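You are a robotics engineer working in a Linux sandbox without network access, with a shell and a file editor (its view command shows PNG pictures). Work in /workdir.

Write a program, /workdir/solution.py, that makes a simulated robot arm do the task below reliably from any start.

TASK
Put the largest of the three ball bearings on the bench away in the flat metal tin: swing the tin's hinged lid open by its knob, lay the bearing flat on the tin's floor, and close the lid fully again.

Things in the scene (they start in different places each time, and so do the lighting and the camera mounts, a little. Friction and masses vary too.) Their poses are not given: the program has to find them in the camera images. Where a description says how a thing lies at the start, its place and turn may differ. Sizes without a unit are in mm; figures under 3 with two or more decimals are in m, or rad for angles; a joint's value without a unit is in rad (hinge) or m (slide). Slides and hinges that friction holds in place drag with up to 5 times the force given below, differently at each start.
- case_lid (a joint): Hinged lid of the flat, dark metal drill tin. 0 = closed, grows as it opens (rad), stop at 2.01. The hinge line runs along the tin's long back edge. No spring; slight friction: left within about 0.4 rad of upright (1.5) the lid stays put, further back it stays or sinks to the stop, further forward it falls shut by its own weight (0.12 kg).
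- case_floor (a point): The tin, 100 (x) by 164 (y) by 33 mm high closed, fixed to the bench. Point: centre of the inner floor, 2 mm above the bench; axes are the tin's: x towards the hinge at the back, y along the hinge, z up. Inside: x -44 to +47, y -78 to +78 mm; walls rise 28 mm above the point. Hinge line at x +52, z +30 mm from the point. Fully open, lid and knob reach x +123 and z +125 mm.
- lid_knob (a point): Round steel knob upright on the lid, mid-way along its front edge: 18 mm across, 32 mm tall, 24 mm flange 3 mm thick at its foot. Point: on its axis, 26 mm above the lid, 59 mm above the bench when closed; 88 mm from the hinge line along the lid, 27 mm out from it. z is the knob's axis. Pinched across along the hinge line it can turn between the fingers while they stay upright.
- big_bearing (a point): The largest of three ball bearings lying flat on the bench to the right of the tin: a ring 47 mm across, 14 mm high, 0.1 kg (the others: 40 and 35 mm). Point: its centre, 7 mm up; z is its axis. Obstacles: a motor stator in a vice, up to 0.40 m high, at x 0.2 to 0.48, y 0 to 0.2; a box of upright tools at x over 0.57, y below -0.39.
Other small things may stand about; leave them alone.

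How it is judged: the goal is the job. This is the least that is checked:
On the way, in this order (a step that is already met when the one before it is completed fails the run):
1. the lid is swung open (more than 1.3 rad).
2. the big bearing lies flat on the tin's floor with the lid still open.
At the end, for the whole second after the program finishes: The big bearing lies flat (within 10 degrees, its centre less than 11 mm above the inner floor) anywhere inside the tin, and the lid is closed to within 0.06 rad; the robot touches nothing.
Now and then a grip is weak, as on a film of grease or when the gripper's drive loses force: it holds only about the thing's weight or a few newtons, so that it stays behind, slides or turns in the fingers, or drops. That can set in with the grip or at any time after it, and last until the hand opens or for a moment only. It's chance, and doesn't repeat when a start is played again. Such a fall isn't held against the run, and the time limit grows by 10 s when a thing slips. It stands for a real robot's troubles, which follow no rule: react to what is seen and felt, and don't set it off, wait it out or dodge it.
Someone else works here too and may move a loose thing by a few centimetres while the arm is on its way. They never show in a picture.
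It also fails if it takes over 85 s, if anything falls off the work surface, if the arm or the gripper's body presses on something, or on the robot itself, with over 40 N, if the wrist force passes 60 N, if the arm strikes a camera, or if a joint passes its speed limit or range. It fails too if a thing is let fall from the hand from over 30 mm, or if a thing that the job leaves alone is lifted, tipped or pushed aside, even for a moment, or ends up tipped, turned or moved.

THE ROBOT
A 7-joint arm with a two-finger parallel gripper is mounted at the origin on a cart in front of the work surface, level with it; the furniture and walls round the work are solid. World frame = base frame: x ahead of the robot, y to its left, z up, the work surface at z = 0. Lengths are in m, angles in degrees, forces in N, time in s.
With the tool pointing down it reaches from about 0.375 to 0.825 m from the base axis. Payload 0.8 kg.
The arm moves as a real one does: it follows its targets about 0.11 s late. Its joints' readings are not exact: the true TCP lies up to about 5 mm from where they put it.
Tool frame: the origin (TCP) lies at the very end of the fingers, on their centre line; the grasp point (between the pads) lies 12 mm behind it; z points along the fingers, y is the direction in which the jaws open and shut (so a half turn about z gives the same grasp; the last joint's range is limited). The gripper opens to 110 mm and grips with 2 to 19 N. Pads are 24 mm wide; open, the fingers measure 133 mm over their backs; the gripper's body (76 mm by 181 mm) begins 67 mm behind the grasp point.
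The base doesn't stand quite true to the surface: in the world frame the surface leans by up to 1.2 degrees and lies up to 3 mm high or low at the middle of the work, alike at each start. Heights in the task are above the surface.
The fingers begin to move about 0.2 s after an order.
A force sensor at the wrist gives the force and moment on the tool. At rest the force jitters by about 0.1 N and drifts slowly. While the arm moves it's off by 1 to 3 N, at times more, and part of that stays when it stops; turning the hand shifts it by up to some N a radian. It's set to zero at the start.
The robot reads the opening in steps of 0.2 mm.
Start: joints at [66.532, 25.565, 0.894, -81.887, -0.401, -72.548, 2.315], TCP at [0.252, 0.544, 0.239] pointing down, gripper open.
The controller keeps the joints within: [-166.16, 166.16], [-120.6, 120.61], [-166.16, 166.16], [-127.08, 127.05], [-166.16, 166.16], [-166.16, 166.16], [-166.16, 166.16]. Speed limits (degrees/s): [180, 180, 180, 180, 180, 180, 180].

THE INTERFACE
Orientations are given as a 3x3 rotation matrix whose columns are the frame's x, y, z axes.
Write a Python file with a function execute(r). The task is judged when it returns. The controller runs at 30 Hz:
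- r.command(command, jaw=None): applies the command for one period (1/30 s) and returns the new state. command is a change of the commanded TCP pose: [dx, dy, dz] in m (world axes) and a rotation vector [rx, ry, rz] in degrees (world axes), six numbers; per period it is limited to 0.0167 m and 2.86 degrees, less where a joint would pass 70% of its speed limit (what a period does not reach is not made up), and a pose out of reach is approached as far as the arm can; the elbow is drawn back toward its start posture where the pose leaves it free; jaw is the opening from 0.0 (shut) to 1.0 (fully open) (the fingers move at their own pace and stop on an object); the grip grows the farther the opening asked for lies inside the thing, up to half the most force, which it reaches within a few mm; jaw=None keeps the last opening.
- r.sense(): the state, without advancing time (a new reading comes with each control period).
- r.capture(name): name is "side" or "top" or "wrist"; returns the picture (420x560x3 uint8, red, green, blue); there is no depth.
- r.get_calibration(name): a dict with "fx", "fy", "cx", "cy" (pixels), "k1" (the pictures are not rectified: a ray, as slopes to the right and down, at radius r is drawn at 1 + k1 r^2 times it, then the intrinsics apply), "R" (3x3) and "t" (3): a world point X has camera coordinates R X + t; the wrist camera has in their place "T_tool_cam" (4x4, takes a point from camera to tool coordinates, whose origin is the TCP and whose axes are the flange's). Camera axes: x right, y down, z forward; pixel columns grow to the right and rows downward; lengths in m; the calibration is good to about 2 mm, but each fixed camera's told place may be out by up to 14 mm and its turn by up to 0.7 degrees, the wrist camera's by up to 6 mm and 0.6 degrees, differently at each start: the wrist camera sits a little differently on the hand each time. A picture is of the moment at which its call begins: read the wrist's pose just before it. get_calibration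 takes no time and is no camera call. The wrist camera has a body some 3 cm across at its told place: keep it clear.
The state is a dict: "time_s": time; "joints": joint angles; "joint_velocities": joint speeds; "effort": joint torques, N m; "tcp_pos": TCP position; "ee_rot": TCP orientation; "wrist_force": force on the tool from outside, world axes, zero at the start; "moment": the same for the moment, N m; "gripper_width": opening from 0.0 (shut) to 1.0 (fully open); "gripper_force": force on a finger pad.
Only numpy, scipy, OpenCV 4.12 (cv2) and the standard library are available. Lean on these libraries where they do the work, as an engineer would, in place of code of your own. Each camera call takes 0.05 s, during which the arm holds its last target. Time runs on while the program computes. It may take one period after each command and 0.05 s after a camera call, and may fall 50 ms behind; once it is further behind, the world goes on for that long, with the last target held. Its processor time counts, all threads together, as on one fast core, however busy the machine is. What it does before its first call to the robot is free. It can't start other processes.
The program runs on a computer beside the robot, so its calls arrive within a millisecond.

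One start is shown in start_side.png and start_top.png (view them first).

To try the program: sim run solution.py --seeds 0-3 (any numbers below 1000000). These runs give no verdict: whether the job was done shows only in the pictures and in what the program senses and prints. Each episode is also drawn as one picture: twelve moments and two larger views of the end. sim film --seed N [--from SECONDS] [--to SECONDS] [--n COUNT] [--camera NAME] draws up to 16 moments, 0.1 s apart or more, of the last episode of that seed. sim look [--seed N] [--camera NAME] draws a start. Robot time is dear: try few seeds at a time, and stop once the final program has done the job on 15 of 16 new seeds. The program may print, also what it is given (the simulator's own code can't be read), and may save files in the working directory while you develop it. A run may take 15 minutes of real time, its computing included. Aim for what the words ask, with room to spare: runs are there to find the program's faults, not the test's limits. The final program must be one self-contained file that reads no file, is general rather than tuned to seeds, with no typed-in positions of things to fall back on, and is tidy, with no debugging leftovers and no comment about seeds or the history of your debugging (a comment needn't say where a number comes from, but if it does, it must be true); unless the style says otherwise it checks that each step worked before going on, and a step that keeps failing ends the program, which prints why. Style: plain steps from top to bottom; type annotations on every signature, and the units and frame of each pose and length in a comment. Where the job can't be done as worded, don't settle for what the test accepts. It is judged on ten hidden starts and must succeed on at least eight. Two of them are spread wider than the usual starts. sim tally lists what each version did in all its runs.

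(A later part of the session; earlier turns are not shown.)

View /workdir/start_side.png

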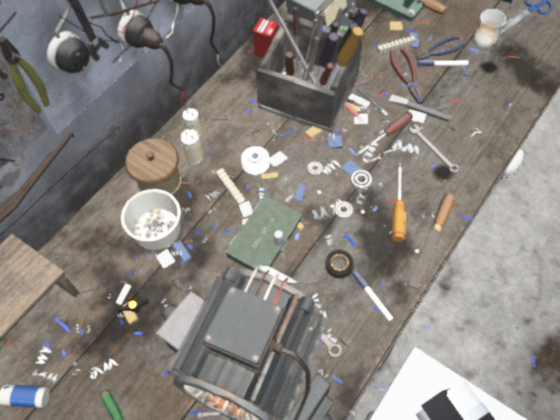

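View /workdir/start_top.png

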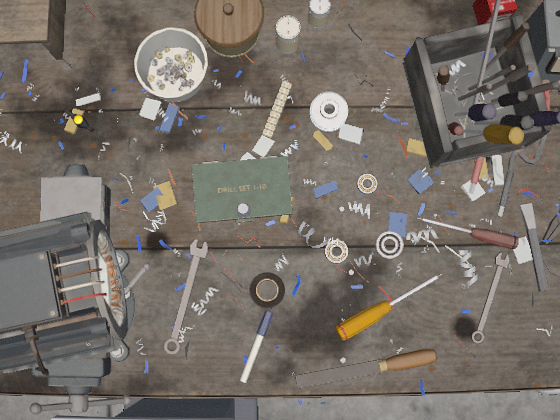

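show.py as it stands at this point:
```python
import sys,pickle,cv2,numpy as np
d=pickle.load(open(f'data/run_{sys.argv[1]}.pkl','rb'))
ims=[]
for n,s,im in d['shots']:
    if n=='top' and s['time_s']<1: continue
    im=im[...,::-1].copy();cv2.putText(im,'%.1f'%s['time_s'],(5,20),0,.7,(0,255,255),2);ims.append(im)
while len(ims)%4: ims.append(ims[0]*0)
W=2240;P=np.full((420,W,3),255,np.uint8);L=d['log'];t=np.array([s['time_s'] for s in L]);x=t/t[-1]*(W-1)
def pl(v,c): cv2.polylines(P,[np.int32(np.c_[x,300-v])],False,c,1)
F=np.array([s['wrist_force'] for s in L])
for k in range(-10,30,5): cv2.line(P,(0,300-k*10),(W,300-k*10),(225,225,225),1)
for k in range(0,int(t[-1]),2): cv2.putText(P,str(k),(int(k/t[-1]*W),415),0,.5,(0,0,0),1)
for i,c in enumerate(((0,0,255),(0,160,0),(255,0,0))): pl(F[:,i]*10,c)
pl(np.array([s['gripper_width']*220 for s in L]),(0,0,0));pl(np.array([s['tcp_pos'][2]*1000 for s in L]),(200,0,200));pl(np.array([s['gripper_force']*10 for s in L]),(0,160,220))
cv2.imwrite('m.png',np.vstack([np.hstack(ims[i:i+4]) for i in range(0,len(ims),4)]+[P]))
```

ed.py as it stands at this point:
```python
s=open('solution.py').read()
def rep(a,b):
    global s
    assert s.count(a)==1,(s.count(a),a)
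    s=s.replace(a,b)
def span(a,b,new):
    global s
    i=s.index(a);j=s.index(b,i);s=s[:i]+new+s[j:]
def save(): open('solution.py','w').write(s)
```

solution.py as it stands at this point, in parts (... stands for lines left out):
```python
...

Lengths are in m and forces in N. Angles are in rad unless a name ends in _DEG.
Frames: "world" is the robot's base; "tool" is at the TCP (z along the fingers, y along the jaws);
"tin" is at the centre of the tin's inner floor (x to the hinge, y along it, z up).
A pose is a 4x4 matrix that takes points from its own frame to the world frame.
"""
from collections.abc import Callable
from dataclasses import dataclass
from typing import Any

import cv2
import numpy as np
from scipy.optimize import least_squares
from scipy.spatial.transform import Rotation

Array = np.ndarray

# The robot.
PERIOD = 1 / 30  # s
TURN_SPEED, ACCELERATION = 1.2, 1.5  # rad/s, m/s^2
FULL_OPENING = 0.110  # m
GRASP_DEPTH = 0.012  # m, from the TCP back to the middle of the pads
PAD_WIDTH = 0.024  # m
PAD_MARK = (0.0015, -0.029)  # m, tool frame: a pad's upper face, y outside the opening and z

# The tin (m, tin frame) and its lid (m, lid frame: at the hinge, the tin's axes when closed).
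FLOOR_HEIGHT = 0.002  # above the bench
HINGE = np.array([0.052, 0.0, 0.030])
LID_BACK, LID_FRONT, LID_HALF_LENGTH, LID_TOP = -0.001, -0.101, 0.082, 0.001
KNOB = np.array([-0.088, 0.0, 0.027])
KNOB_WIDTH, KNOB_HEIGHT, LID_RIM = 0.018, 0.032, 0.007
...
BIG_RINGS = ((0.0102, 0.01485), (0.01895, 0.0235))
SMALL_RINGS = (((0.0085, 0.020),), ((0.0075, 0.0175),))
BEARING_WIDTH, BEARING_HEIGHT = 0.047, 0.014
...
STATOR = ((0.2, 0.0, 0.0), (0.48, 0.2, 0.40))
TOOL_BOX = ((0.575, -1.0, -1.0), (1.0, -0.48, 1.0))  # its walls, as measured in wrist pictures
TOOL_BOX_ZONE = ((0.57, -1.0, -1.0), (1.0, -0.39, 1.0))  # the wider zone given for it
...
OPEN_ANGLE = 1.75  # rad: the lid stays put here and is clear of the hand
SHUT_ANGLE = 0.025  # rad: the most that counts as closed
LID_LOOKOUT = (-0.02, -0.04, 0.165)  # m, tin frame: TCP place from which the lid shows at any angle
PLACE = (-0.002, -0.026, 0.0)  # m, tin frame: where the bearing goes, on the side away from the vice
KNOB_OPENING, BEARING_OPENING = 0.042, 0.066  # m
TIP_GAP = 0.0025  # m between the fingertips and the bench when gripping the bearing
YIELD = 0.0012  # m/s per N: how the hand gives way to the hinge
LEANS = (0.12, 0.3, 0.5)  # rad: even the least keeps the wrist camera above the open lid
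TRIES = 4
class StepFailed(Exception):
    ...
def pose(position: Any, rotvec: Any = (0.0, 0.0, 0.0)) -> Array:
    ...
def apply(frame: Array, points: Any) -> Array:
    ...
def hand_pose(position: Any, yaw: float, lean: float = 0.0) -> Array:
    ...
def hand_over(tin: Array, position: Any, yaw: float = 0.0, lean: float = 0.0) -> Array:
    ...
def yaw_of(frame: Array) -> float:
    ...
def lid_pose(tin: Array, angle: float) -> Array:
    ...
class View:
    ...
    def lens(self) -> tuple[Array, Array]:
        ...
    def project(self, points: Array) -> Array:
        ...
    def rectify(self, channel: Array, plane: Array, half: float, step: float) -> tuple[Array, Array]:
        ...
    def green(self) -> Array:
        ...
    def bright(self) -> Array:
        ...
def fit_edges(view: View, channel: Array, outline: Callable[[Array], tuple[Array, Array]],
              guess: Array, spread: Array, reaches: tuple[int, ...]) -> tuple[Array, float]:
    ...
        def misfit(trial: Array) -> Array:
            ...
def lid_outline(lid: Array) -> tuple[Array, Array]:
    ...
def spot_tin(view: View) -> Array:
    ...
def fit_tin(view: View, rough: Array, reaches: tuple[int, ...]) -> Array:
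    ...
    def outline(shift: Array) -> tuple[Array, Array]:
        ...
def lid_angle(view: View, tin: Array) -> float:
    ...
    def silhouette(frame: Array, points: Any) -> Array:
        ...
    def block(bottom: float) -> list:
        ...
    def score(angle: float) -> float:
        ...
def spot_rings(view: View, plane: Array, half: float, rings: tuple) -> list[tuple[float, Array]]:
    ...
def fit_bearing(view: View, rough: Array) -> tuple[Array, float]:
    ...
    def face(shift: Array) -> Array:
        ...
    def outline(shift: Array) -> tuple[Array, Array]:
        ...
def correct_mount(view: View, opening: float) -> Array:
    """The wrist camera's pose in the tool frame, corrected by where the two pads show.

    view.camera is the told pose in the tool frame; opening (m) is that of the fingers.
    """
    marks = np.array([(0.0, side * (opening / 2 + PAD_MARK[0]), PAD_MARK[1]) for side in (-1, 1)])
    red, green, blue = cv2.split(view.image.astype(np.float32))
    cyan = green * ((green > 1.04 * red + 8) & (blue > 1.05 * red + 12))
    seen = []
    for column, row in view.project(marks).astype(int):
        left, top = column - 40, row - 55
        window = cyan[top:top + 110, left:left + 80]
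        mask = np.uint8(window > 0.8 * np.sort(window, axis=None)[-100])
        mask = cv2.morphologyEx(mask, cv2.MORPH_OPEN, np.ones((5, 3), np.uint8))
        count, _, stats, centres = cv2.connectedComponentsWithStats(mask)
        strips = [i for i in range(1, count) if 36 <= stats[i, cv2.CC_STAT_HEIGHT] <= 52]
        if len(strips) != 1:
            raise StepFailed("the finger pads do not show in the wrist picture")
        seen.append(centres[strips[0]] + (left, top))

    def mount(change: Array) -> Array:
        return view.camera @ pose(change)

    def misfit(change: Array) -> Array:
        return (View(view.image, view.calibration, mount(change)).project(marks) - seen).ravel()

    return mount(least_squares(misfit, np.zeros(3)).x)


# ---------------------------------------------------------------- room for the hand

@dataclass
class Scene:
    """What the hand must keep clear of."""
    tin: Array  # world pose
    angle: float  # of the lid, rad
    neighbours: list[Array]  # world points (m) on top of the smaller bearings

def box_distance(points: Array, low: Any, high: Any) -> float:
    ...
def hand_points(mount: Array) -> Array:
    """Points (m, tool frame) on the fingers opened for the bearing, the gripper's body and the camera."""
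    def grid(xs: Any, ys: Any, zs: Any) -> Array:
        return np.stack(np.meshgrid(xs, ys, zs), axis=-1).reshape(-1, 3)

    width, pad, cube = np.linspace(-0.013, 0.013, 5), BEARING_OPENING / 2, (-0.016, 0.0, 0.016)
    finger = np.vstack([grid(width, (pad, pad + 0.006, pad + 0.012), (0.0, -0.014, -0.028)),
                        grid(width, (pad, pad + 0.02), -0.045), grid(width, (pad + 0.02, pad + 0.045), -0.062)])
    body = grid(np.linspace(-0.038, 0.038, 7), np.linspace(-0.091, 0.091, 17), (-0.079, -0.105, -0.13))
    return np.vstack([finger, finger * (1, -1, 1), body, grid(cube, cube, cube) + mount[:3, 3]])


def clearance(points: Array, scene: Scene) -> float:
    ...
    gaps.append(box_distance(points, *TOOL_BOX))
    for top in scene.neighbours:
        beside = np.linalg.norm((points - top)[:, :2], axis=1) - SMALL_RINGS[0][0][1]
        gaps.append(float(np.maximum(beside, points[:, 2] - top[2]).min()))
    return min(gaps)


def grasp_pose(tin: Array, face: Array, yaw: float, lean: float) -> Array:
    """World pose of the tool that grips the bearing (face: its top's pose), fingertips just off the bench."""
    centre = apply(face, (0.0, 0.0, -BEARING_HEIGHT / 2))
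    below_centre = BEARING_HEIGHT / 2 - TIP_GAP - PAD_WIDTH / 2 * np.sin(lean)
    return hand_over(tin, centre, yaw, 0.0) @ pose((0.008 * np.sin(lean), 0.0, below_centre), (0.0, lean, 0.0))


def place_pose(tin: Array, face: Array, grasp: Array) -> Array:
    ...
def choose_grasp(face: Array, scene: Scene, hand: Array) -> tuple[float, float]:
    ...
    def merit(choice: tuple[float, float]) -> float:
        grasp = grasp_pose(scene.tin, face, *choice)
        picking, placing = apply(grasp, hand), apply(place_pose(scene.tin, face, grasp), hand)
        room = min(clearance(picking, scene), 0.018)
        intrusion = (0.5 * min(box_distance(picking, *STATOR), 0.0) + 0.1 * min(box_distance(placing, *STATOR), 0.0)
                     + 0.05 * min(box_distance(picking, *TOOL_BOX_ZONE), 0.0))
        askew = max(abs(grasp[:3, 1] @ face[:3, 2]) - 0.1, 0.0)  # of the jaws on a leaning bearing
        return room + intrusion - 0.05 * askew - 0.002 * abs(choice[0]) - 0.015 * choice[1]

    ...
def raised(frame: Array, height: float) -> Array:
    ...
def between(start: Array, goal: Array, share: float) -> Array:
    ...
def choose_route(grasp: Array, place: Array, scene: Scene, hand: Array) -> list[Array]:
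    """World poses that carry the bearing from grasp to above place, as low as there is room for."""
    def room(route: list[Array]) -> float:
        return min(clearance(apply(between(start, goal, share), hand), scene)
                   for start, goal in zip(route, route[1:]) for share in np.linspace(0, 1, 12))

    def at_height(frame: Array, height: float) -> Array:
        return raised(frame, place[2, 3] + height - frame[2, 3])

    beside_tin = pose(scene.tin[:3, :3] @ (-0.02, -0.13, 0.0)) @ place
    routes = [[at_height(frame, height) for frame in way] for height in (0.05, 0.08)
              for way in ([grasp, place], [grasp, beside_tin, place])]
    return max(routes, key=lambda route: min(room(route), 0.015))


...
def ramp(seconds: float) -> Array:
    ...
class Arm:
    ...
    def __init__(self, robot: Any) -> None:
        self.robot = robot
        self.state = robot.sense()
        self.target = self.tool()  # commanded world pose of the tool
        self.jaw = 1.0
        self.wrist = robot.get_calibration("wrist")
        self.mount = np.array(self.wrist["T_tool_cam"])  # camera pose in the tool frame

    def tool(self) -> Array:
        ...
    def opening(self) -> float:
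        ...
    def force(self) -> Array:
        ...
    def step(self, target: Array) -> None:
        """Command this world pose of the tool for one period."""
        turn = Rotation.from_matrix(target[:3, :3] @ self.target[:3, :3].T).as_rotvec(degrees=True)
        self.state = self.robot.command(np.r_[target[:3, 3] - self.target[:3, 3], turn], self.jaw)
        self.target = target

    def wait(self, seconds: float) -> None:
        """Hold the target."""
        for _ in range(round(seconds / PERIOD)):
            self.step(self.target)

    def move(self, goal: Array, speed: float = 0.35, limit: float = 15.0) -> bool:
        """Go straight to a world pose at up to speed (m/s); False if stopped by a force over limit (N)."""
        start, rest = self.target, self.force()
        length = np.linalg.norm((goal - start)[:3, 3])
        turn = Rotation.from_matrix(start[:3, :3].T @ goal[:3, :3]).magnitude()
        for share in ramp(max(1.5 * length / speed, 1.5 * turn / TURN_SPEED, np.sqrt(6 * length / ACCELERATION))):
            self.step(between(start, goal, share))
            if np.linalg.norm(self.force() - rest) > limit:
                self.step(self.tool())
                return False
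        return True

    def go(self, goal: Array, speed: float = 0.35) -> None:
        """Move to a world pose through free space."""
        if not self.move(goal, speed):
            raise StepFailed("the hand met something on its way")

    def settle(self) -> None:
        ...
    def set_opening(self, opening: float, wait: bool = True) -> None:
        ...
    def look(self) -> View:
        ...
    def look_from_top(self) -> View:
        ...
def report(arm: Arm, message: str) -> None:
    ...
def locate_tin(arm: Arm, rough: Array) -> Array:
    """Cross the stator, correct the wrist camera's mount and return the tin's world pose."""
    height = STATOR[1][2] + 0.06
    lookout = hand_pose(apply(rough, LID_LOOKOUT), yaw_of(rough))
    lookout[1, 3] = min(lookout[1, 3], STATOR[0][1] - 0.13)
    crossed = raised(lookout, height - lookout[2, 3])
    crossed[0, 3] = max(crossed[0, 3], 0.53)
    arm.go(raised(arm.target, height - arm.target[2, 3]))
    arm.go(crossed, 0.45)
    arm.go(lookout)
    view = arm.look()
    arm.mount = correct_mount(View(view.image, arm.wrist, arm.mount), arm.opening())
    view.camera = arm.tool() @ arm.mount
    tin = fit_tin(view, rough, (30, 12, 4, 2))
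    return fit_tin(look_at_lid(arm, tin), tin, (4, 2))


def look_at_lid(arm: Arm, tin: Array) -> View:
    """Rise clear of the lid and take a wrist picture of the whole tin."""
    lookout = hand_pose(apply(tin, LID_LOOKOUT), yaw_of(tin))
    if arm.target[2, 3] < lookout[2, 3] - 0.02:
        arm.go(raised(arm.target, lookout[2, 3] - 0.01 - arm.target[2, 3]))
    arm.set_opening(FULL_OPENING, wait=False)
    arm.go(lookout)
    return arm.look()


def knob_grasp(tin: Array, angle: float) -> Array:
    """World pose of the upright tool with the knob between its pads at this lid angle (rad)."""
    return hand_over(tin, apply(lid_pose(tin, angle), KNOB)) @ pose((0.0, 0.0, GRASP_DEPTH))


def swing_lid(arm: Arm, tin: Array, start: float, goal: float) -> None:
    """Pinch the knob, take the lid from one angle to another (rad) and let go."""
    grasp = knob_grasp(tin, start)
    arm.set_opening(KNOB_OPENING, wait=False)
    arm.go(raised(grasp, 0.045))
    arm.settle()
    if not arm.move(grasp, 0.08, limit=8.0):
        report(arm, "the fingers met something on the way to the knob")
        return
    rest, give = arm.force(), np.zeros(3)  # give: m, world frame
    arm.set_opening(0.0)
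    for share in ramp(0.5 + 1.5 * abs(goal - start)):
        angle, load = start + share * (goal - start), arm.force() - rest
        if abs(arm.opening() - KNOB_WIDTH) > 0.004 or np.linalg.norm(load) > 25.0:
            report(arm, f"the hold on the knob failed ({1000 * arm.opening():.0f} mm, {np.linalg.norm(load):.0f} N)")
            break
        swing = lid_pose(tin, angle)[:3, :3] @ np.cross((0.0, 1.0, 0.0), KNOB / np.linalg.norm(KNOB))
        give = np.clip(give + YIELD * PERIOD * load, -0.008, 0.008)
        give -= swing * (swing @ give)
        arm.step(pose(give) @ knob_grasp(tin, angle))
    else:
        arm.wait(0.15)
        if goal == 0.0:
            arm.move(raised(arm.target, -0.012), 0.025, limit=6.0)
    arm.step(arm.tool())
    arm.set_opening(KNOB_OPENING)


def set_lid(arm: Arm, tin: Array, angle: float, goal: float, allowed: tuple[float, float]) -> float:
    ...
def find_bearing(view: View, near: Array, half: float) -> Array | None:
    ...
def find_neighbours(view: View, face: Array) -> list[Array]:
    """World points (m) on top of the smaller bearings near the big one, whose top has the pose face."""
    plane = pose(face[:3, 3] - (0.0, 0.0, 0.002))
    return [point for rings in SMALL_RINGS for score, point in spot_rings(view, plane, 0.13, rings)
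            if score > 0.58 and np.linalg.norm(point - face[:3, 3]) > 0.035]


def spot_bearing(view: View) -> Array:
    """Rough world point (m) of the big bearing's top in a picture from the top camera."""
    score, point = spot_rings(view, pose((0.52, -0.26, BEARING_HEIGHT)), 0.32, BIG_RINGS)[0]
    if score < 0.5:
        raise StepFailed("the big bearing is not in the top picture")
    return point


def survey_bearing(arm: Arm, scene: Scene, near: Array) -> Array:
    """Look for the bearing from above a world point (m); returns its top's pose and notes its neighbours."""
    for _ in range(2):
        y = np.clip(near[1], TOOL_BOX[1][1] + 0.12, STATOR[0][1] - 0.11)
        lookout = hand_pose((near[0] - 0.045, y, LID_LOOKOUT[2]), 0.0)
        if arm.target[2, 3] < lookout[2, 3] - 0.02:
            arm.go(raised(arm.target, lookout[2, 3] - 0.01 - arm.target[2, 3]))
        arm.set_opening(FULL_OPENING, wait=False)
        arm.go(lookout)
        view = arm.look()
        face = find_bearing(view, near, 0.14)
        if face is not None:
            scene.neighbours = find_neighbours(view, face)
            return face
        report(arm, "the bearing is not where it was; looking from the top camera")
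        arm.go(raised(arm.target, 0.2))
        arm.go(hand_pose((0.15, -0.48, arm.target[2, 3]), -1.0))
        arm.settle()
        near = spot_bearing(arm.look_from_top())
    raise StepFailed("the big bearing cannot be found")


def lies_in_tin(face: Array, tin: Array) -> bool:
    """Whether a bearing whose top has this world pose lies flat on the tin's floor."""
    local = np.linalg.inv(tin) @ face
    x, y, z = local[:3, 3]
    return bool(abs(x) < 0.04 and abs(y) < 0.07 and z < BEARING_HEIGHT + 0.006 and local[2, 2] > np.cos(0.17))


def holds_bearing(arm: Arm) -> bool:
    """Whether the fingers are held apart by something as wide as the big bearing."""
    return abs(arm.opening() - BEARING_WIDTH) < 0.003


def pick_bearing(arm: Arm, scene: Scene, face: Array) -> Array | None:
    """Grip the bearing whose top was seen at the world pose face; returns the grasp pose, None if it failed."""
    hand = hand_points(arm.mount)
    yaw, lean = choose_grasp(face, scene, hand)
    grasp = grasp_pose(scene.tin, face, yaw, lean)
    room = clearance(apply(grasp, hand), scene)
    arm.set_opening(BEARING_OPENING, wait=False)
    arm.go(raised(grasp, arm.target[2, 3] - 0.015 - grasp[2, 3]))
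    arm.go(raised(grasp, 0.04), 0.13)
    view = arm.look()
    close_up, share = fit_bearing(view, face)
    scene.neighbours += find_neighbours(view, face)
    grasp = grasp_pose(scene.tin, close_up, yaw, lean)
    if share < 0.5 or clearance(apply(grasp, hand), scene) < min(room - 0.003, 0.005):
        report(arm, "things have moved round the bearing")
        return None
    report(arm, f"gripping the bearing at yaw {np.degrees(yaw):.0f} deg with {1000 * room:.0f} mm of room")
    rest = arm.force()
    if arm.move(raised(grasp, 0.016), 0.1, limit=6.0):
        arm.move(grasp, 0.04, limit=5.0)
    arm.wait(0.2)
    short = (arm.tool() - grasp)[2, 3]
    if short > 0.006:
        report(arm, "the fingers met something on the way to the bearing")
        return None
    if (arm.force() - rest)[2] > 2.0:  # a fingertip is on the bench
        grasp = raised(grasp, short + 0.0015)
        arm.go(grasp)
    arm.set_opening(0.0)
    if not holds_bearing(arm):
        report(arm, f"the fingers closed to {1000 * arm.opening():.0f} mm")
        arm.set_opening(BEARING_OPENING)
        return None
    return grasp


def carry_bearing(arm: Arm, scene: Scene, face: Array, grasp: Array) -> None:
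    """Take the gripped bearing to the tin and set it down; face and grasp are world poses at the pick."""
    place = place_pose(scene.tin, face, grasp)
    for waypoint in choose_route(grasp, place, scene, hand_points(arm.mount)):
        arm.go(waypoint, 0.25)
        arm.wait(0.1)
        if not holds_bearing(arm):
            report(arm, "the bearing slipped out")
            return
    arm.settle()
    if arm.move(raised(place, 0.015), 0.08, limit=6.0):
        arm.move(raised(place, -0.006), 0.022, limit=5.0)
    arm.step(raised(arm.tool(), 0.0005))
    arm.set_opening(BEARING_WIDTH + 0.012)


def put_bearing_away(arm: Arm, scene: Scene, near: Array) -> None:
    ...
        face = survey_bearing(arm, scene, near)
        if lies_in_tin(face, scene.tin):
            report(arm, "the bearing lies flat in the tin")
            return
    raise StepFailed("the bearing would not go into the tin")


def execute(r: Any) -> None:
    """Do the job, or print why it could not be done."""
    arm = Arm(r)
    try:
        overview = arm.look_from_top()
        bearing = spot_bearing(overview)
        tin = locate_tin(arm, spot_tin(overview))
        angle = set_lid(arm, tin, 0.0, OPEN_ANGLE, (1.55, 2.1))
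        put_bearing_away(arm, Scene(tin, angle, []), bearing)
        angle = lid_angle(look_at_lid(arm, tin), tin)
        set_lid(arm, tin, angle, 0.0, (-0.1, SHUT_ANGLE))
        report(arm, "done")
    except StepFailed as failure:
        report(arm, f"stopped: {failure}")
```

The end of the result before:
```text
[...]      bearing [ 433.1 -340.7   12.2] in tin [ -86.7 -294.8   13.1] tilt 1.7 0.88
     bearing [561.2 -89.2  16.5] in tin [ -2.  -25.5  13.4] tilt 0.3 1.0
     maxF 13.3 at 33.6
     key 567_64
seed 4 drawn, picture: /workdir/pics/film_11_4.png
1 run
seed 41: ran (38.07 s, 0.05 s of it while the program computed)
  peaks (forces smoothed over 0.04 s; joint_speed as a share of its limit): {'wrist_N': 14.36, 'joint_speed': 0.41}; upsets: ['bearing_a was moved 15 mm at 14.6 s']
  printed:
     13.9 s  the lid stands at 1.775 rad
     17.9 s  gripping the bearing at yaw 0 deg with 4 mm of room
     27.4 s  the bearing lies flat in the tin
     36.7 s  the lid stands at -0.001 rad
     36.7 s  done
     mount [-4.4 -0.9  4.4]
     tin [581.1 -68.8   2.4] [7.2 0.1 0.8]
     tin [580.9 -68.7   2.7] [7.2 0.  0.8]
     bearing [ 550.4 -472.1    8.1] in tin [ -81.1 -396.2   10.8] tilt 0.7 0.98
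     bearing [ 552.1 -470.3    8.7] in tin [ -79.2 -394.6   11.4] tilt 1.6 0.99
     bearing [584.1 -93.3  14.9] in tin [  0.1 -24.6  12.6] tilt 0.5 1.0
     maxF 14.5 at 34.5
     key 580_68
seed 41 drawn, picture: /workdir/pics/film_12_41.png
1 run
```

```bash
cd /workdir; python3 show.py 527_60; sim film --seed 78 --from 6.5 --to 23.5 --n 12 --camera wrist
```

View /workdir/m.png

View /workdir/pics/film_10_78.png

```text
picture: /workdir/pics/part_1_78.png
```

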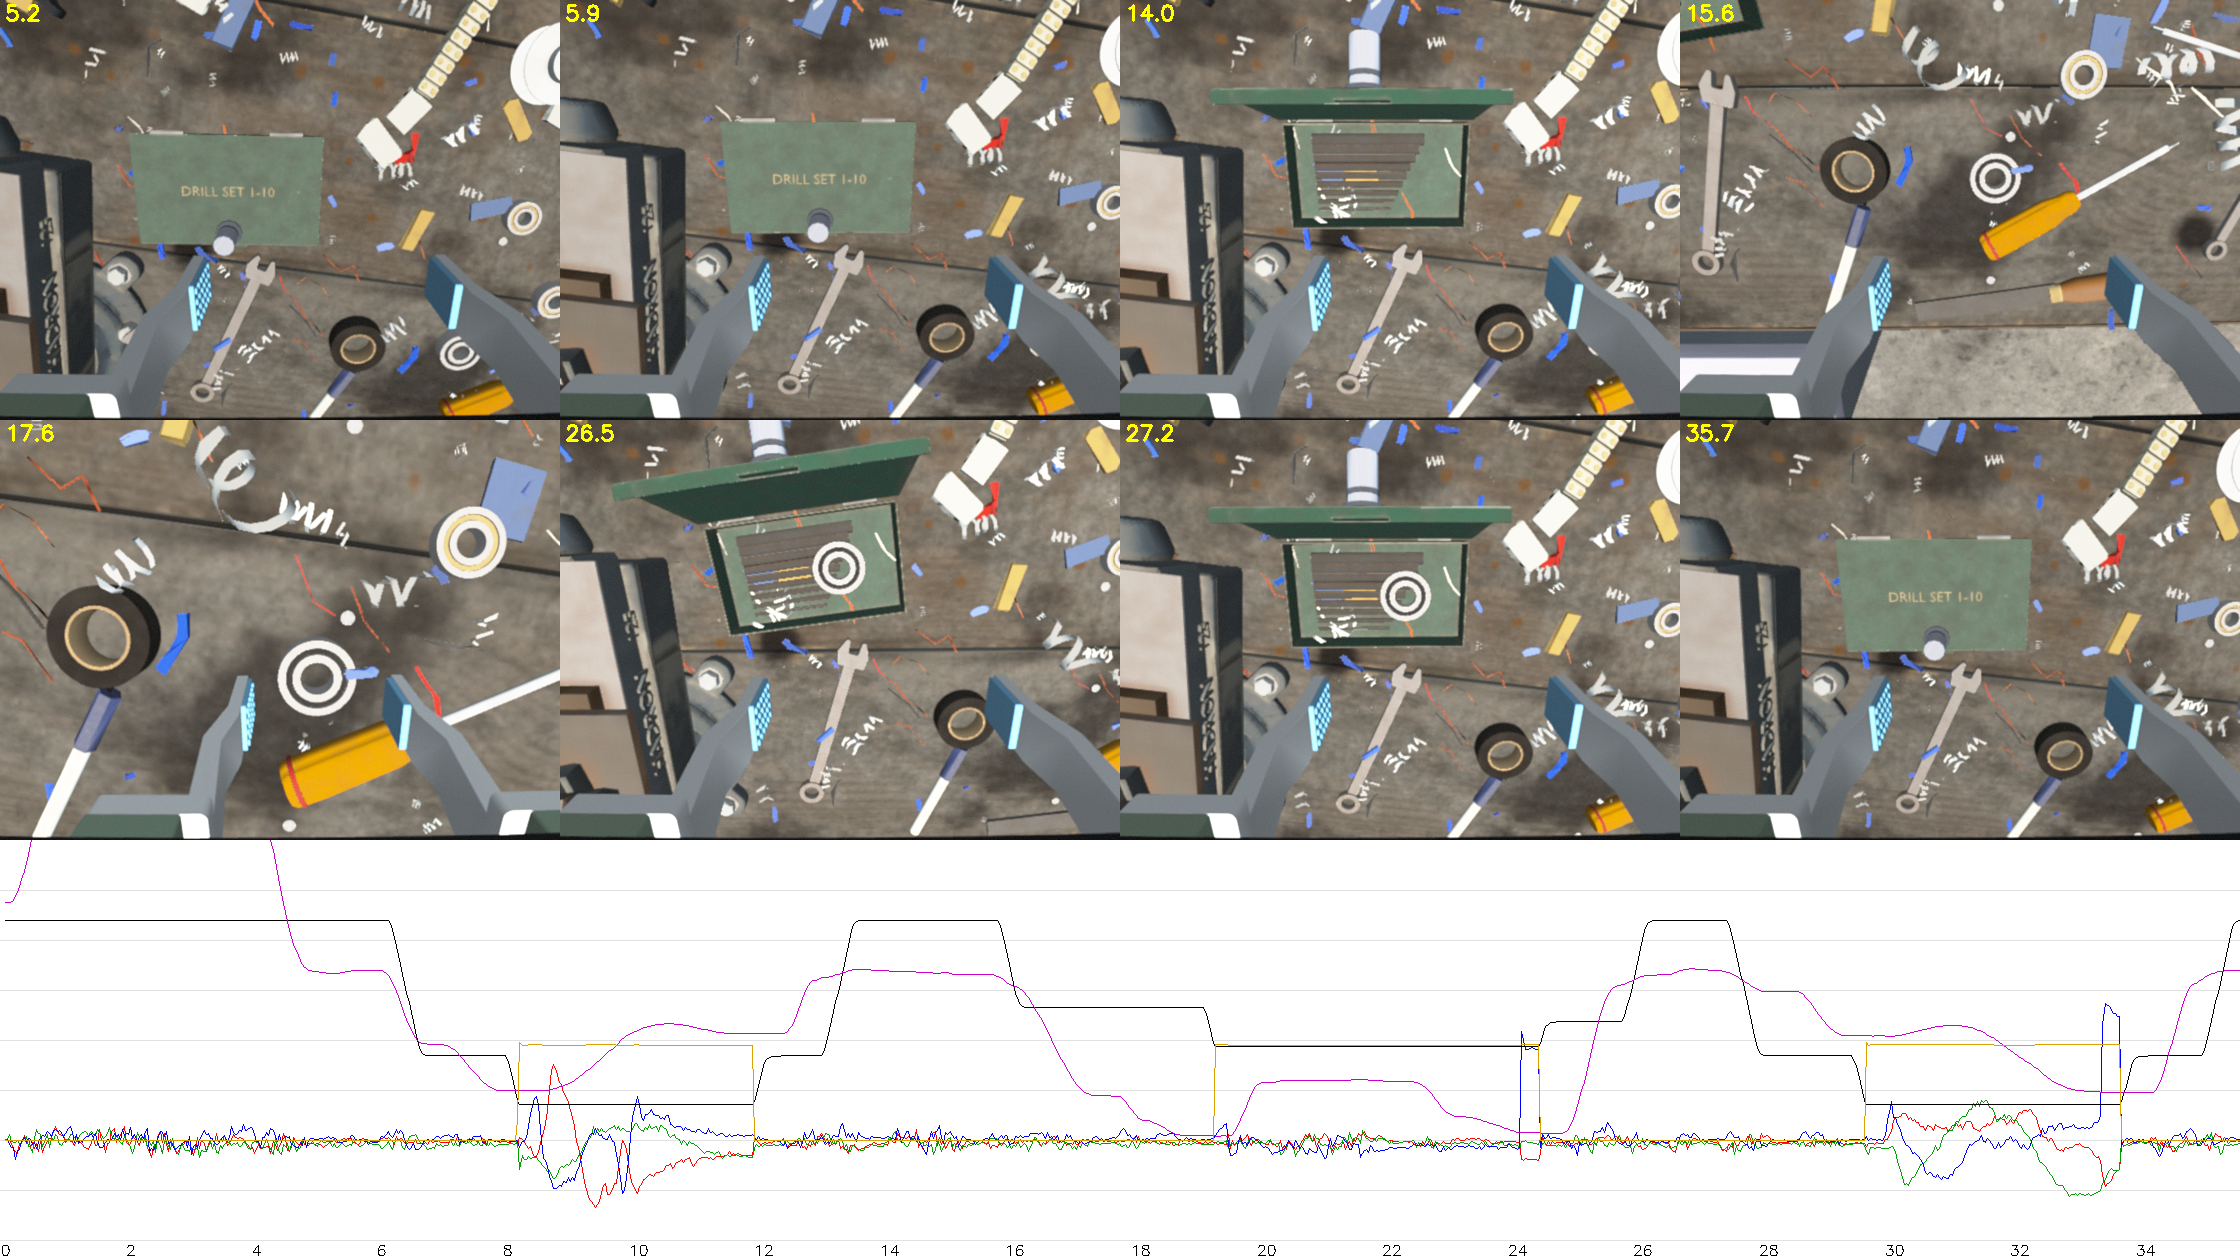

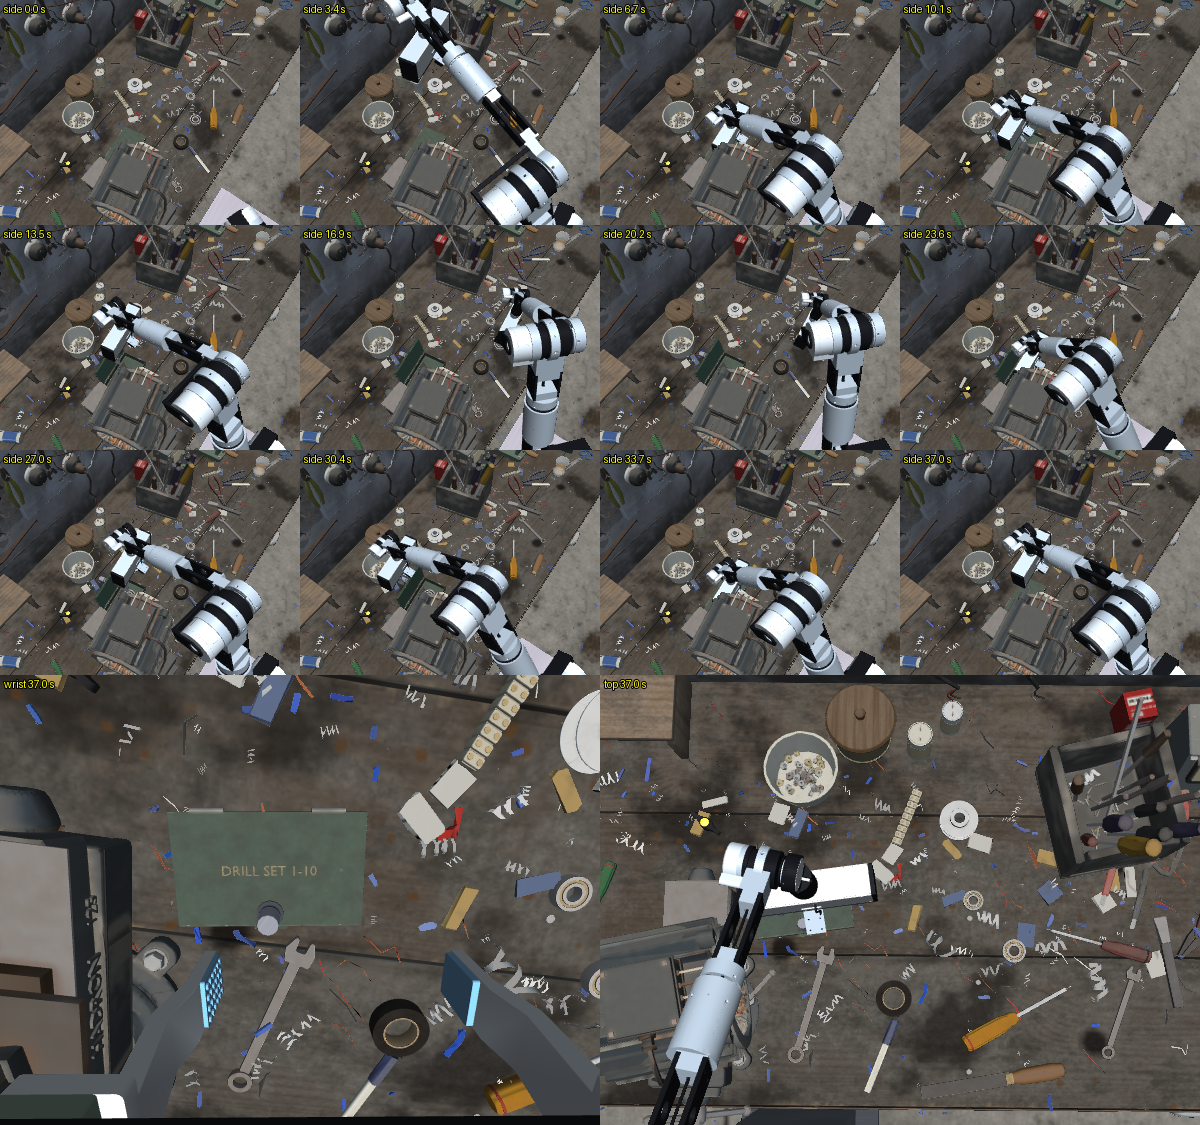

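```bash
cd /workdir; python3 - <<'E'
from ed import *
# bookkeeping that respects the controller's per-period limit
span('''        """Command this world pose''','    def wait','''        """Command this world pose of the tool, or as much of the way to it as one period allows."""
        shift = (target - self.target)[:3, 3]
        turn = Rotation.from_matrix(target[:3, :3] @ self.target[:3, :3].T).as_rotvec(degrees=True)
        share = 1 / max(1.0, np.linalg.norm(shift) / MAX_STEP, np.linalg.norm(turn) / MAX_TURN_DEG)
        self.state = self.robot.command(share * np.r_[shift, turn], self.jaw)
        self.target = between(self.target, target, share)
        if self.opening() > BEARING_WIDTH - 0.005:
            self.last_wide = self.tool()[:3, 3]

''')
rep("        self.jaw = 1.0\n","        self.jaw = 1.0\n        self.last_wide = self.target[:3, 3]  # m, world: where the fingers last were a bearing's width apart\n")
rep("TURN_SPEED, ACC","MAX_STEP, MAX_TURN_DEG = 0.0166, 2.85  # m and degrees per period\nTURN_SPEED, ACC")
rep('''                self.step(self.tool())
                return False''','''                self.relax()
                return False''')
rep('''    def move(self''','''    def relax(self) -> None:
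        """Draw the target back to where the tool is, so that it stops pushing."""
        here = self.tool()
        for _ in range(3):
            self.step(here)

    def move(self''')
rep('''    arm.step(arm.tool())
    arm.set_opening(KNOB_OPENING)''','''    arm.relax()
    arm.set_opening(KNOB_OPENING)''')
rep('''    def go(self''','''    def rise(self, height: float) -> None:
        """Go straight up to this world height (m), unless the TCP is about there or higher."""
        if self.target[2, 3] < height - 0.01:
            self.go(raised(self.target, height - self.target[2, 3]))

    def go(self''')
rep("    arm.go(raised(arm.target, height - arm.target[2, 3]))\n","    arm.rise(height)\n")
rep('''    if arm.target[2, 3] < lookout[2, 3] - 0.02:
        arm.go(raised(arm.target, lookout[2, 3] - 0.01 - arm.target[2, 3]))
    arm.set''','''    arm.rise(lookout[2, 3] - 0.01)
    arm.set''')
rep('''        if arm.target[2, 3] < lookout[2, 3] - 0.02:
            arm.go(raised(arm.target, lookout[2, 3] - 0.01 - arm.target[2, 3]))
''','''        arm.rise(lookout[2, 3] - 0.005)
''')
# mount fallback
rep('''    arm.mount = correct_mount(View(view.image, arm.wrist, arm.mount), arm.opening())
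    view.camera = arm.tool() @ arm.mount
''','''    try:
        arm.mount = correct_mount(View(view.image, arm.wrist, arm.mount), arm.opening())
    except StepFailed as failure:
        report(arm, f"{failure}; using the camera's told place")
    view.camera = arm.tool() @ arm.mount
''')
# knob lean
span("def knob_grasp","def swing_lid","")
rep("def grasp_pose(",'''def knob_grasp(tin: Array, angle: float, lean: float) -> Array:
    """World pose of the tool with the knob between its pads at this lid angle (rad)."""
    return hand_over(tin, apply(lid_pose(tin, angle), KNOB), 0.0, lean) @ pose((0.0, 0.0, GRASP_DEPTH))


def choose_knob_lean(tin: Array, hand: Array) -> float:
    """Lean (rad) for the hand on the knob: upright, or back from the stator where that is near."""
    return max((0.0, -0.15, -0.3),
               key=lambda lean: min(box_distance(apply(knob_grasp(tin, 0.0, lean), hand), *STATOR), 0.0))


def grasp_pose(''')
rep("    grasp = knob_grasp(tin, start)\n","    lean = choose_knob_lean(tin, hand_points(arm.mount))\n    grasp = knob_grasp(tin, start, lean)\n")
rep("knob_grasp(tin, angle))","knob_grasp(tin, angle, lean))")
rep("    return np.vstack([finger, finger * (1, -1, 1), body, grid(cube, cube, cube) + mount[:3, 3]])","    drive = grid((-0.055, -0.075), cube, -0.09)\n    return np.vstack([finger, finger * (1, -1, 1), body, drive, grid(cube, cube, cube) + mount[:3, 3]])")
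rep("(0.05, 0.08)","(0.055, 0.08)")
# clutter
rep("    neighbours: list[Array]  # world points (m) on top of the smaller bearings\n",
"""    neighbours: list[Array] = field(default_factory=list)  # world points (m) on top of the smaller bearings
    clutter: list[Array] = field(default_factory=list)  # world points (m) where the bench does not look bare
    snags: list[Array] = field(default_factory=list)  # world points (m) where a fingertip met something
""")
rep("import dataclass","import dataclass, field")
rep("from scipy.spatial.transform","from scipy.spatial import KDTree\nfrom scipy.spatial.transform")
rep("Scene(tin, angle, [])","Scene(tin, angle)")
rep('''        return room + intrusion - 0.05''','''        tips = picking[hand[:, 2] == 0.0, :2]
        bare = sum(weight * min(KDTree(np.array(spots)[:, :2]).query(tips)[0].min(), 0.01)
                   for weight, spots in ((0.3, scene.clutter), (1.0, scene.snags)) if spots)
        return room + intrusion + bare - 0.05''')
rep('''def spot_bearing(''','''def find_clutter(view: View, face: Array) -> list[Array]:
    """World points (m) of bulky-looking things round the big bearing, whose top has the pose face."""
    step = 0.002
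    flat, to_world = view.rectify(view.bright(), pose(face[:3, 3]), 0.08, step)
    contrast = flat / np.median(flat)
    things = np.uint8((contrast > 1.45) | (contrast < 0.5))
    cv2.circle(things, (len(flat) // 2,) * 2, round(BEARING_WIDTH / 2 / step) + 2, 0, cv2.FILLED)
    rows, columns = np.nonzero(cv2.morphologyEx(things, cv2.MORPH_OPEN, np.ones((4, 4), np.uint8)))
    return list(np.c_[columns, rows, np.ones(len(rows))] @ to_world.T)


def spot_bearing(''')
rep("            scene.neighbours = find_neighbours(view, face)\n","            scene.neighbours, scene.clutter = find_neighbours(view, face), find_clutter(view, face)\n")
rep("returns its top's pose and notes its neighbours","returns its top's pose and notes what is near")
rep('''        report(arm, "the fingers met something on the way to the bearing")
''','''        report(arm, "the fingers met something on the way to the bearing")
        scene.snags += list(apply(grasp, hand[hand[:, 2] == 0.0]))
''')
span("def holds_bearing","def pick_bearing","")
rep("    if not holds_bearing(arm):\n        report(arm, f","    if abs(arm.opening() - BEARING_WIDTH) > 0.003:\n        report(arm, f")
span("def carry_bearing","def execute",'''def carry_bearing(arm: Arm, scene: Scene, face: Array, grasp: Array) -> Array:
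    """Take the gripped bearing to the tin and set it down; face and grasp are world poses at the pick.

    Returns the world point (m) at which it left the fingers.
    """
    place = place_pose(scene.tin, face, grasp)
    for waypoint in choose_route(grasp, place, scene, hand_points(arm.mount)):
        arm.go(waypoint, 0.25)
        arm.wait(0.35)
        if arm.opening() < 0.008:
            report(arm, "the bearing slipped out")
            return arm.last_wide
    if arm.move(raised(place, 0.018), 0.07, limit=6.0):
        arm.move(raised(place, -0.006), 0.022, limit=5.0)
    left_at = arm.last_wide
    arm.step(raised(arm.tool(), 0.0005))
    arm.set_opening(BEARING_WIDTH + 0.012)
    return left_at


def put_bearing_away(arm: Arm, scene: Scene, near: Array) -> None:
    """Move the bearing, last seen near a world point (m), until it is seen lying flat in the tin."""
    face = survey_bearing(arm, scene, near)
    for _ in range(TRIES + 1):
        grasp = pick_bearing(arm, scene, face)
        near = face[:3, 3] if grasp is None else carry_bearing(arm, scene, face, grasp)
        face = survey_bearing(arm, scene, np.r_[near[:2], scene.tin[2, 3] + BEARING_HEIGHT])
        if lies_in_tin(face, scene.tin):
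            report(arm, "the bearing lies flat in the tin")
            return
    raise StepFailed("the bearing would not go into the tin")


''')
save()
E
cat > inj.txt <<'E'

# test wrapper: opens the fingers by force at a chosen moment
_cmd=_Spy.command
_S={'n':0,'done':set()}
def _inj(s,c,j=None):
    st=s.r.sense(); w=st['gripper_width']*110
    tins=[o for n,o in _rec if n=='fit_tin']
    if tins and j==0 and _S['n']==0:
        p=apply(np.linalg.inv(tins[-1]),st['tcp_pos'])
        for k,(kind,f) in enumerate(PLAN):
            if k not in _S['done'] and all(i in _S['done'] for i in range(k)) and st['gripper_force']>3 and abs(w-kind)<3 and f(p,st['time_s']):
                _S['done'].add(k);_S['n']=14;_S['j']=(kind+10)/110;print('   INJECT',round(st['time_s'],1),p.round(3))
    if _S['n']>0:
        _S['n']-=1; j=_S['j'] if j==0 else j
    st=_cmd(s,c,j)
    if _S['n']>0 or _S.get('mask',0)>0:
        _S['mask']=8 if _S['n']>0 else _S['mask']-1
        st=dict(st); st['gripper_width']=min(st['gripper_width'],_S['j']-10/110)
    return st
_Spy.command=_inj
E
mk(){ cat solution.py wrap.txt inj.txt > trial_inj.py; echo "PLAN=$1" >> trial_inj.py; }
mk "[(18,lambda p,t:p[2]>.075),(47,lambda p,t:p[2]>.05 and p[1]>-.165)]"; sim run trial_inj.py --seeds 78
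mk "[(47,lambda p,t:p[2]>.05 and p[1]>-.135),(18,lambda p,t:p[0]<.05)]"; sim run trial_inj.py --seeds 70
```

```text
seed 78: ran (40.08 s, 0.1 s of it while the program computed)
  peaks (forces smoothed over 0.04 s; joint_speed as a share of its limit): {'wrist_N': 21.8, 'joint_speed': 0.45}; upsets: ['bearing_a was moved 18 mm at 20.0 s']
  printed:
       INJECT 9.6 [-0.024 -0.     0.076]
     10.3 s  the hold on the knob failed (23 mm, 0 N)
     12.4 s  the lid stands at 0.535 rad
     19.6 s  the lid stands at 1.765 rad
     23.2 s  gripping the bearing at yaw 0 deg with 54 mm of room
       INJECT 26.9 [-0.113 -0.16   0.064]
     28.2 s  the bearing slipped out
     31.9 s  gripping the bearing at yaw 10 deg with 19 mm of room
     38.7 s  stopped: the hand met something on its way
     mount [ 3.  -4.9 -0.8]
     tin [528.2 -60.6   4.6] [7.8 0.3 1.1]
     tin [527.9 -60.6   4.2] [ 7.8 -0.2  1.2]
     bearing [ 364.6 -347.    13.6] in tin [-200.8 -261.2   15.4] tilt 0.9 0.98
     bearing [ 364.2 -347.6   13.8] in tin [-201.2 -261.8   15.6] tilt 1.3 0.97
     bearing [ 465.7 -173.2   15.4] in tin [ -76.9 -102.8   13.5] tilt 0.7 1.0
     bearing [ 465.5 -174.5   14.3] in tin [ -77.3 -104.1   12.5] tilt 1.2 1.0
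     maxF 22.1 at 38.4
     key 527_60
seed 78 drawn, picture: /workdir/pics/film_13_78.png
1 run
seed 70: ran (50.68 s, 0.05 s of it while the program computed)
  peaks (forces smoothed over 0.04 s; joint_speed as a share of its limit): {'wrist_N': 18.42, 'joint_speed': 0.31}; upsets: ['bearing_a was moved 34 mm at 15.0 s']
  printed:
     14.1 s  the lid stands at 1.770 rad
     18.1 s  gripping the bearing at yaw 0 deg with 27 mm of room
       INJECT 22.2 [-0.079 -0.132  0.064]
     23.4 s  the bearing slipped out
     27.1 s  gripping the bearing at yaw 0 deg with 52 mm of room
     35.5 s  the bearing lies flat in the tin
       INJECT 40.1 [0.049 0.002 0.11 ]
     40.9 s  the hold on the knob failed (23 mm, 6 N)
     42.9 s  the lid stands at 0.133 rad
     49.3 s  the lid stands at -0.001 rad
     49.3 s  done
     mount [-0.7  4.1  1.9]
     tin [566.8 -57.    3.2] [ 9.8 -0.2  1.6]
     tin [566.4 -57.1   3.5] [ 9.9 -0.3  1.5]
     bearing [ 400.  -420.5   10.6] in tin [-226.2 -329.1   16.9] tilt 1.1 0.98
     bearing [ 400.9 -420.5   11.6] in tin [-225.4 -329.2   17.9] tilt 1.3 0.99
     bearing [ 466.5 -160.4   13.4] in tin [-116.1  -84.3   12.8] tilt 0.6 1.0
     bearing [ 467.9 -162.    14.3] in tin [-115.   -86.1   13.7] tilt 1.0 1.0
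     bearing [571.5 -84.4  15.2] in tin [  0.4 -27.4  12.4] tilt 0.0 1.0
     maxF 18.7 at 46.5
     key 566_57
seed 70 drawn, picture: /workdir/pics/film_14_70.png
1 run
```

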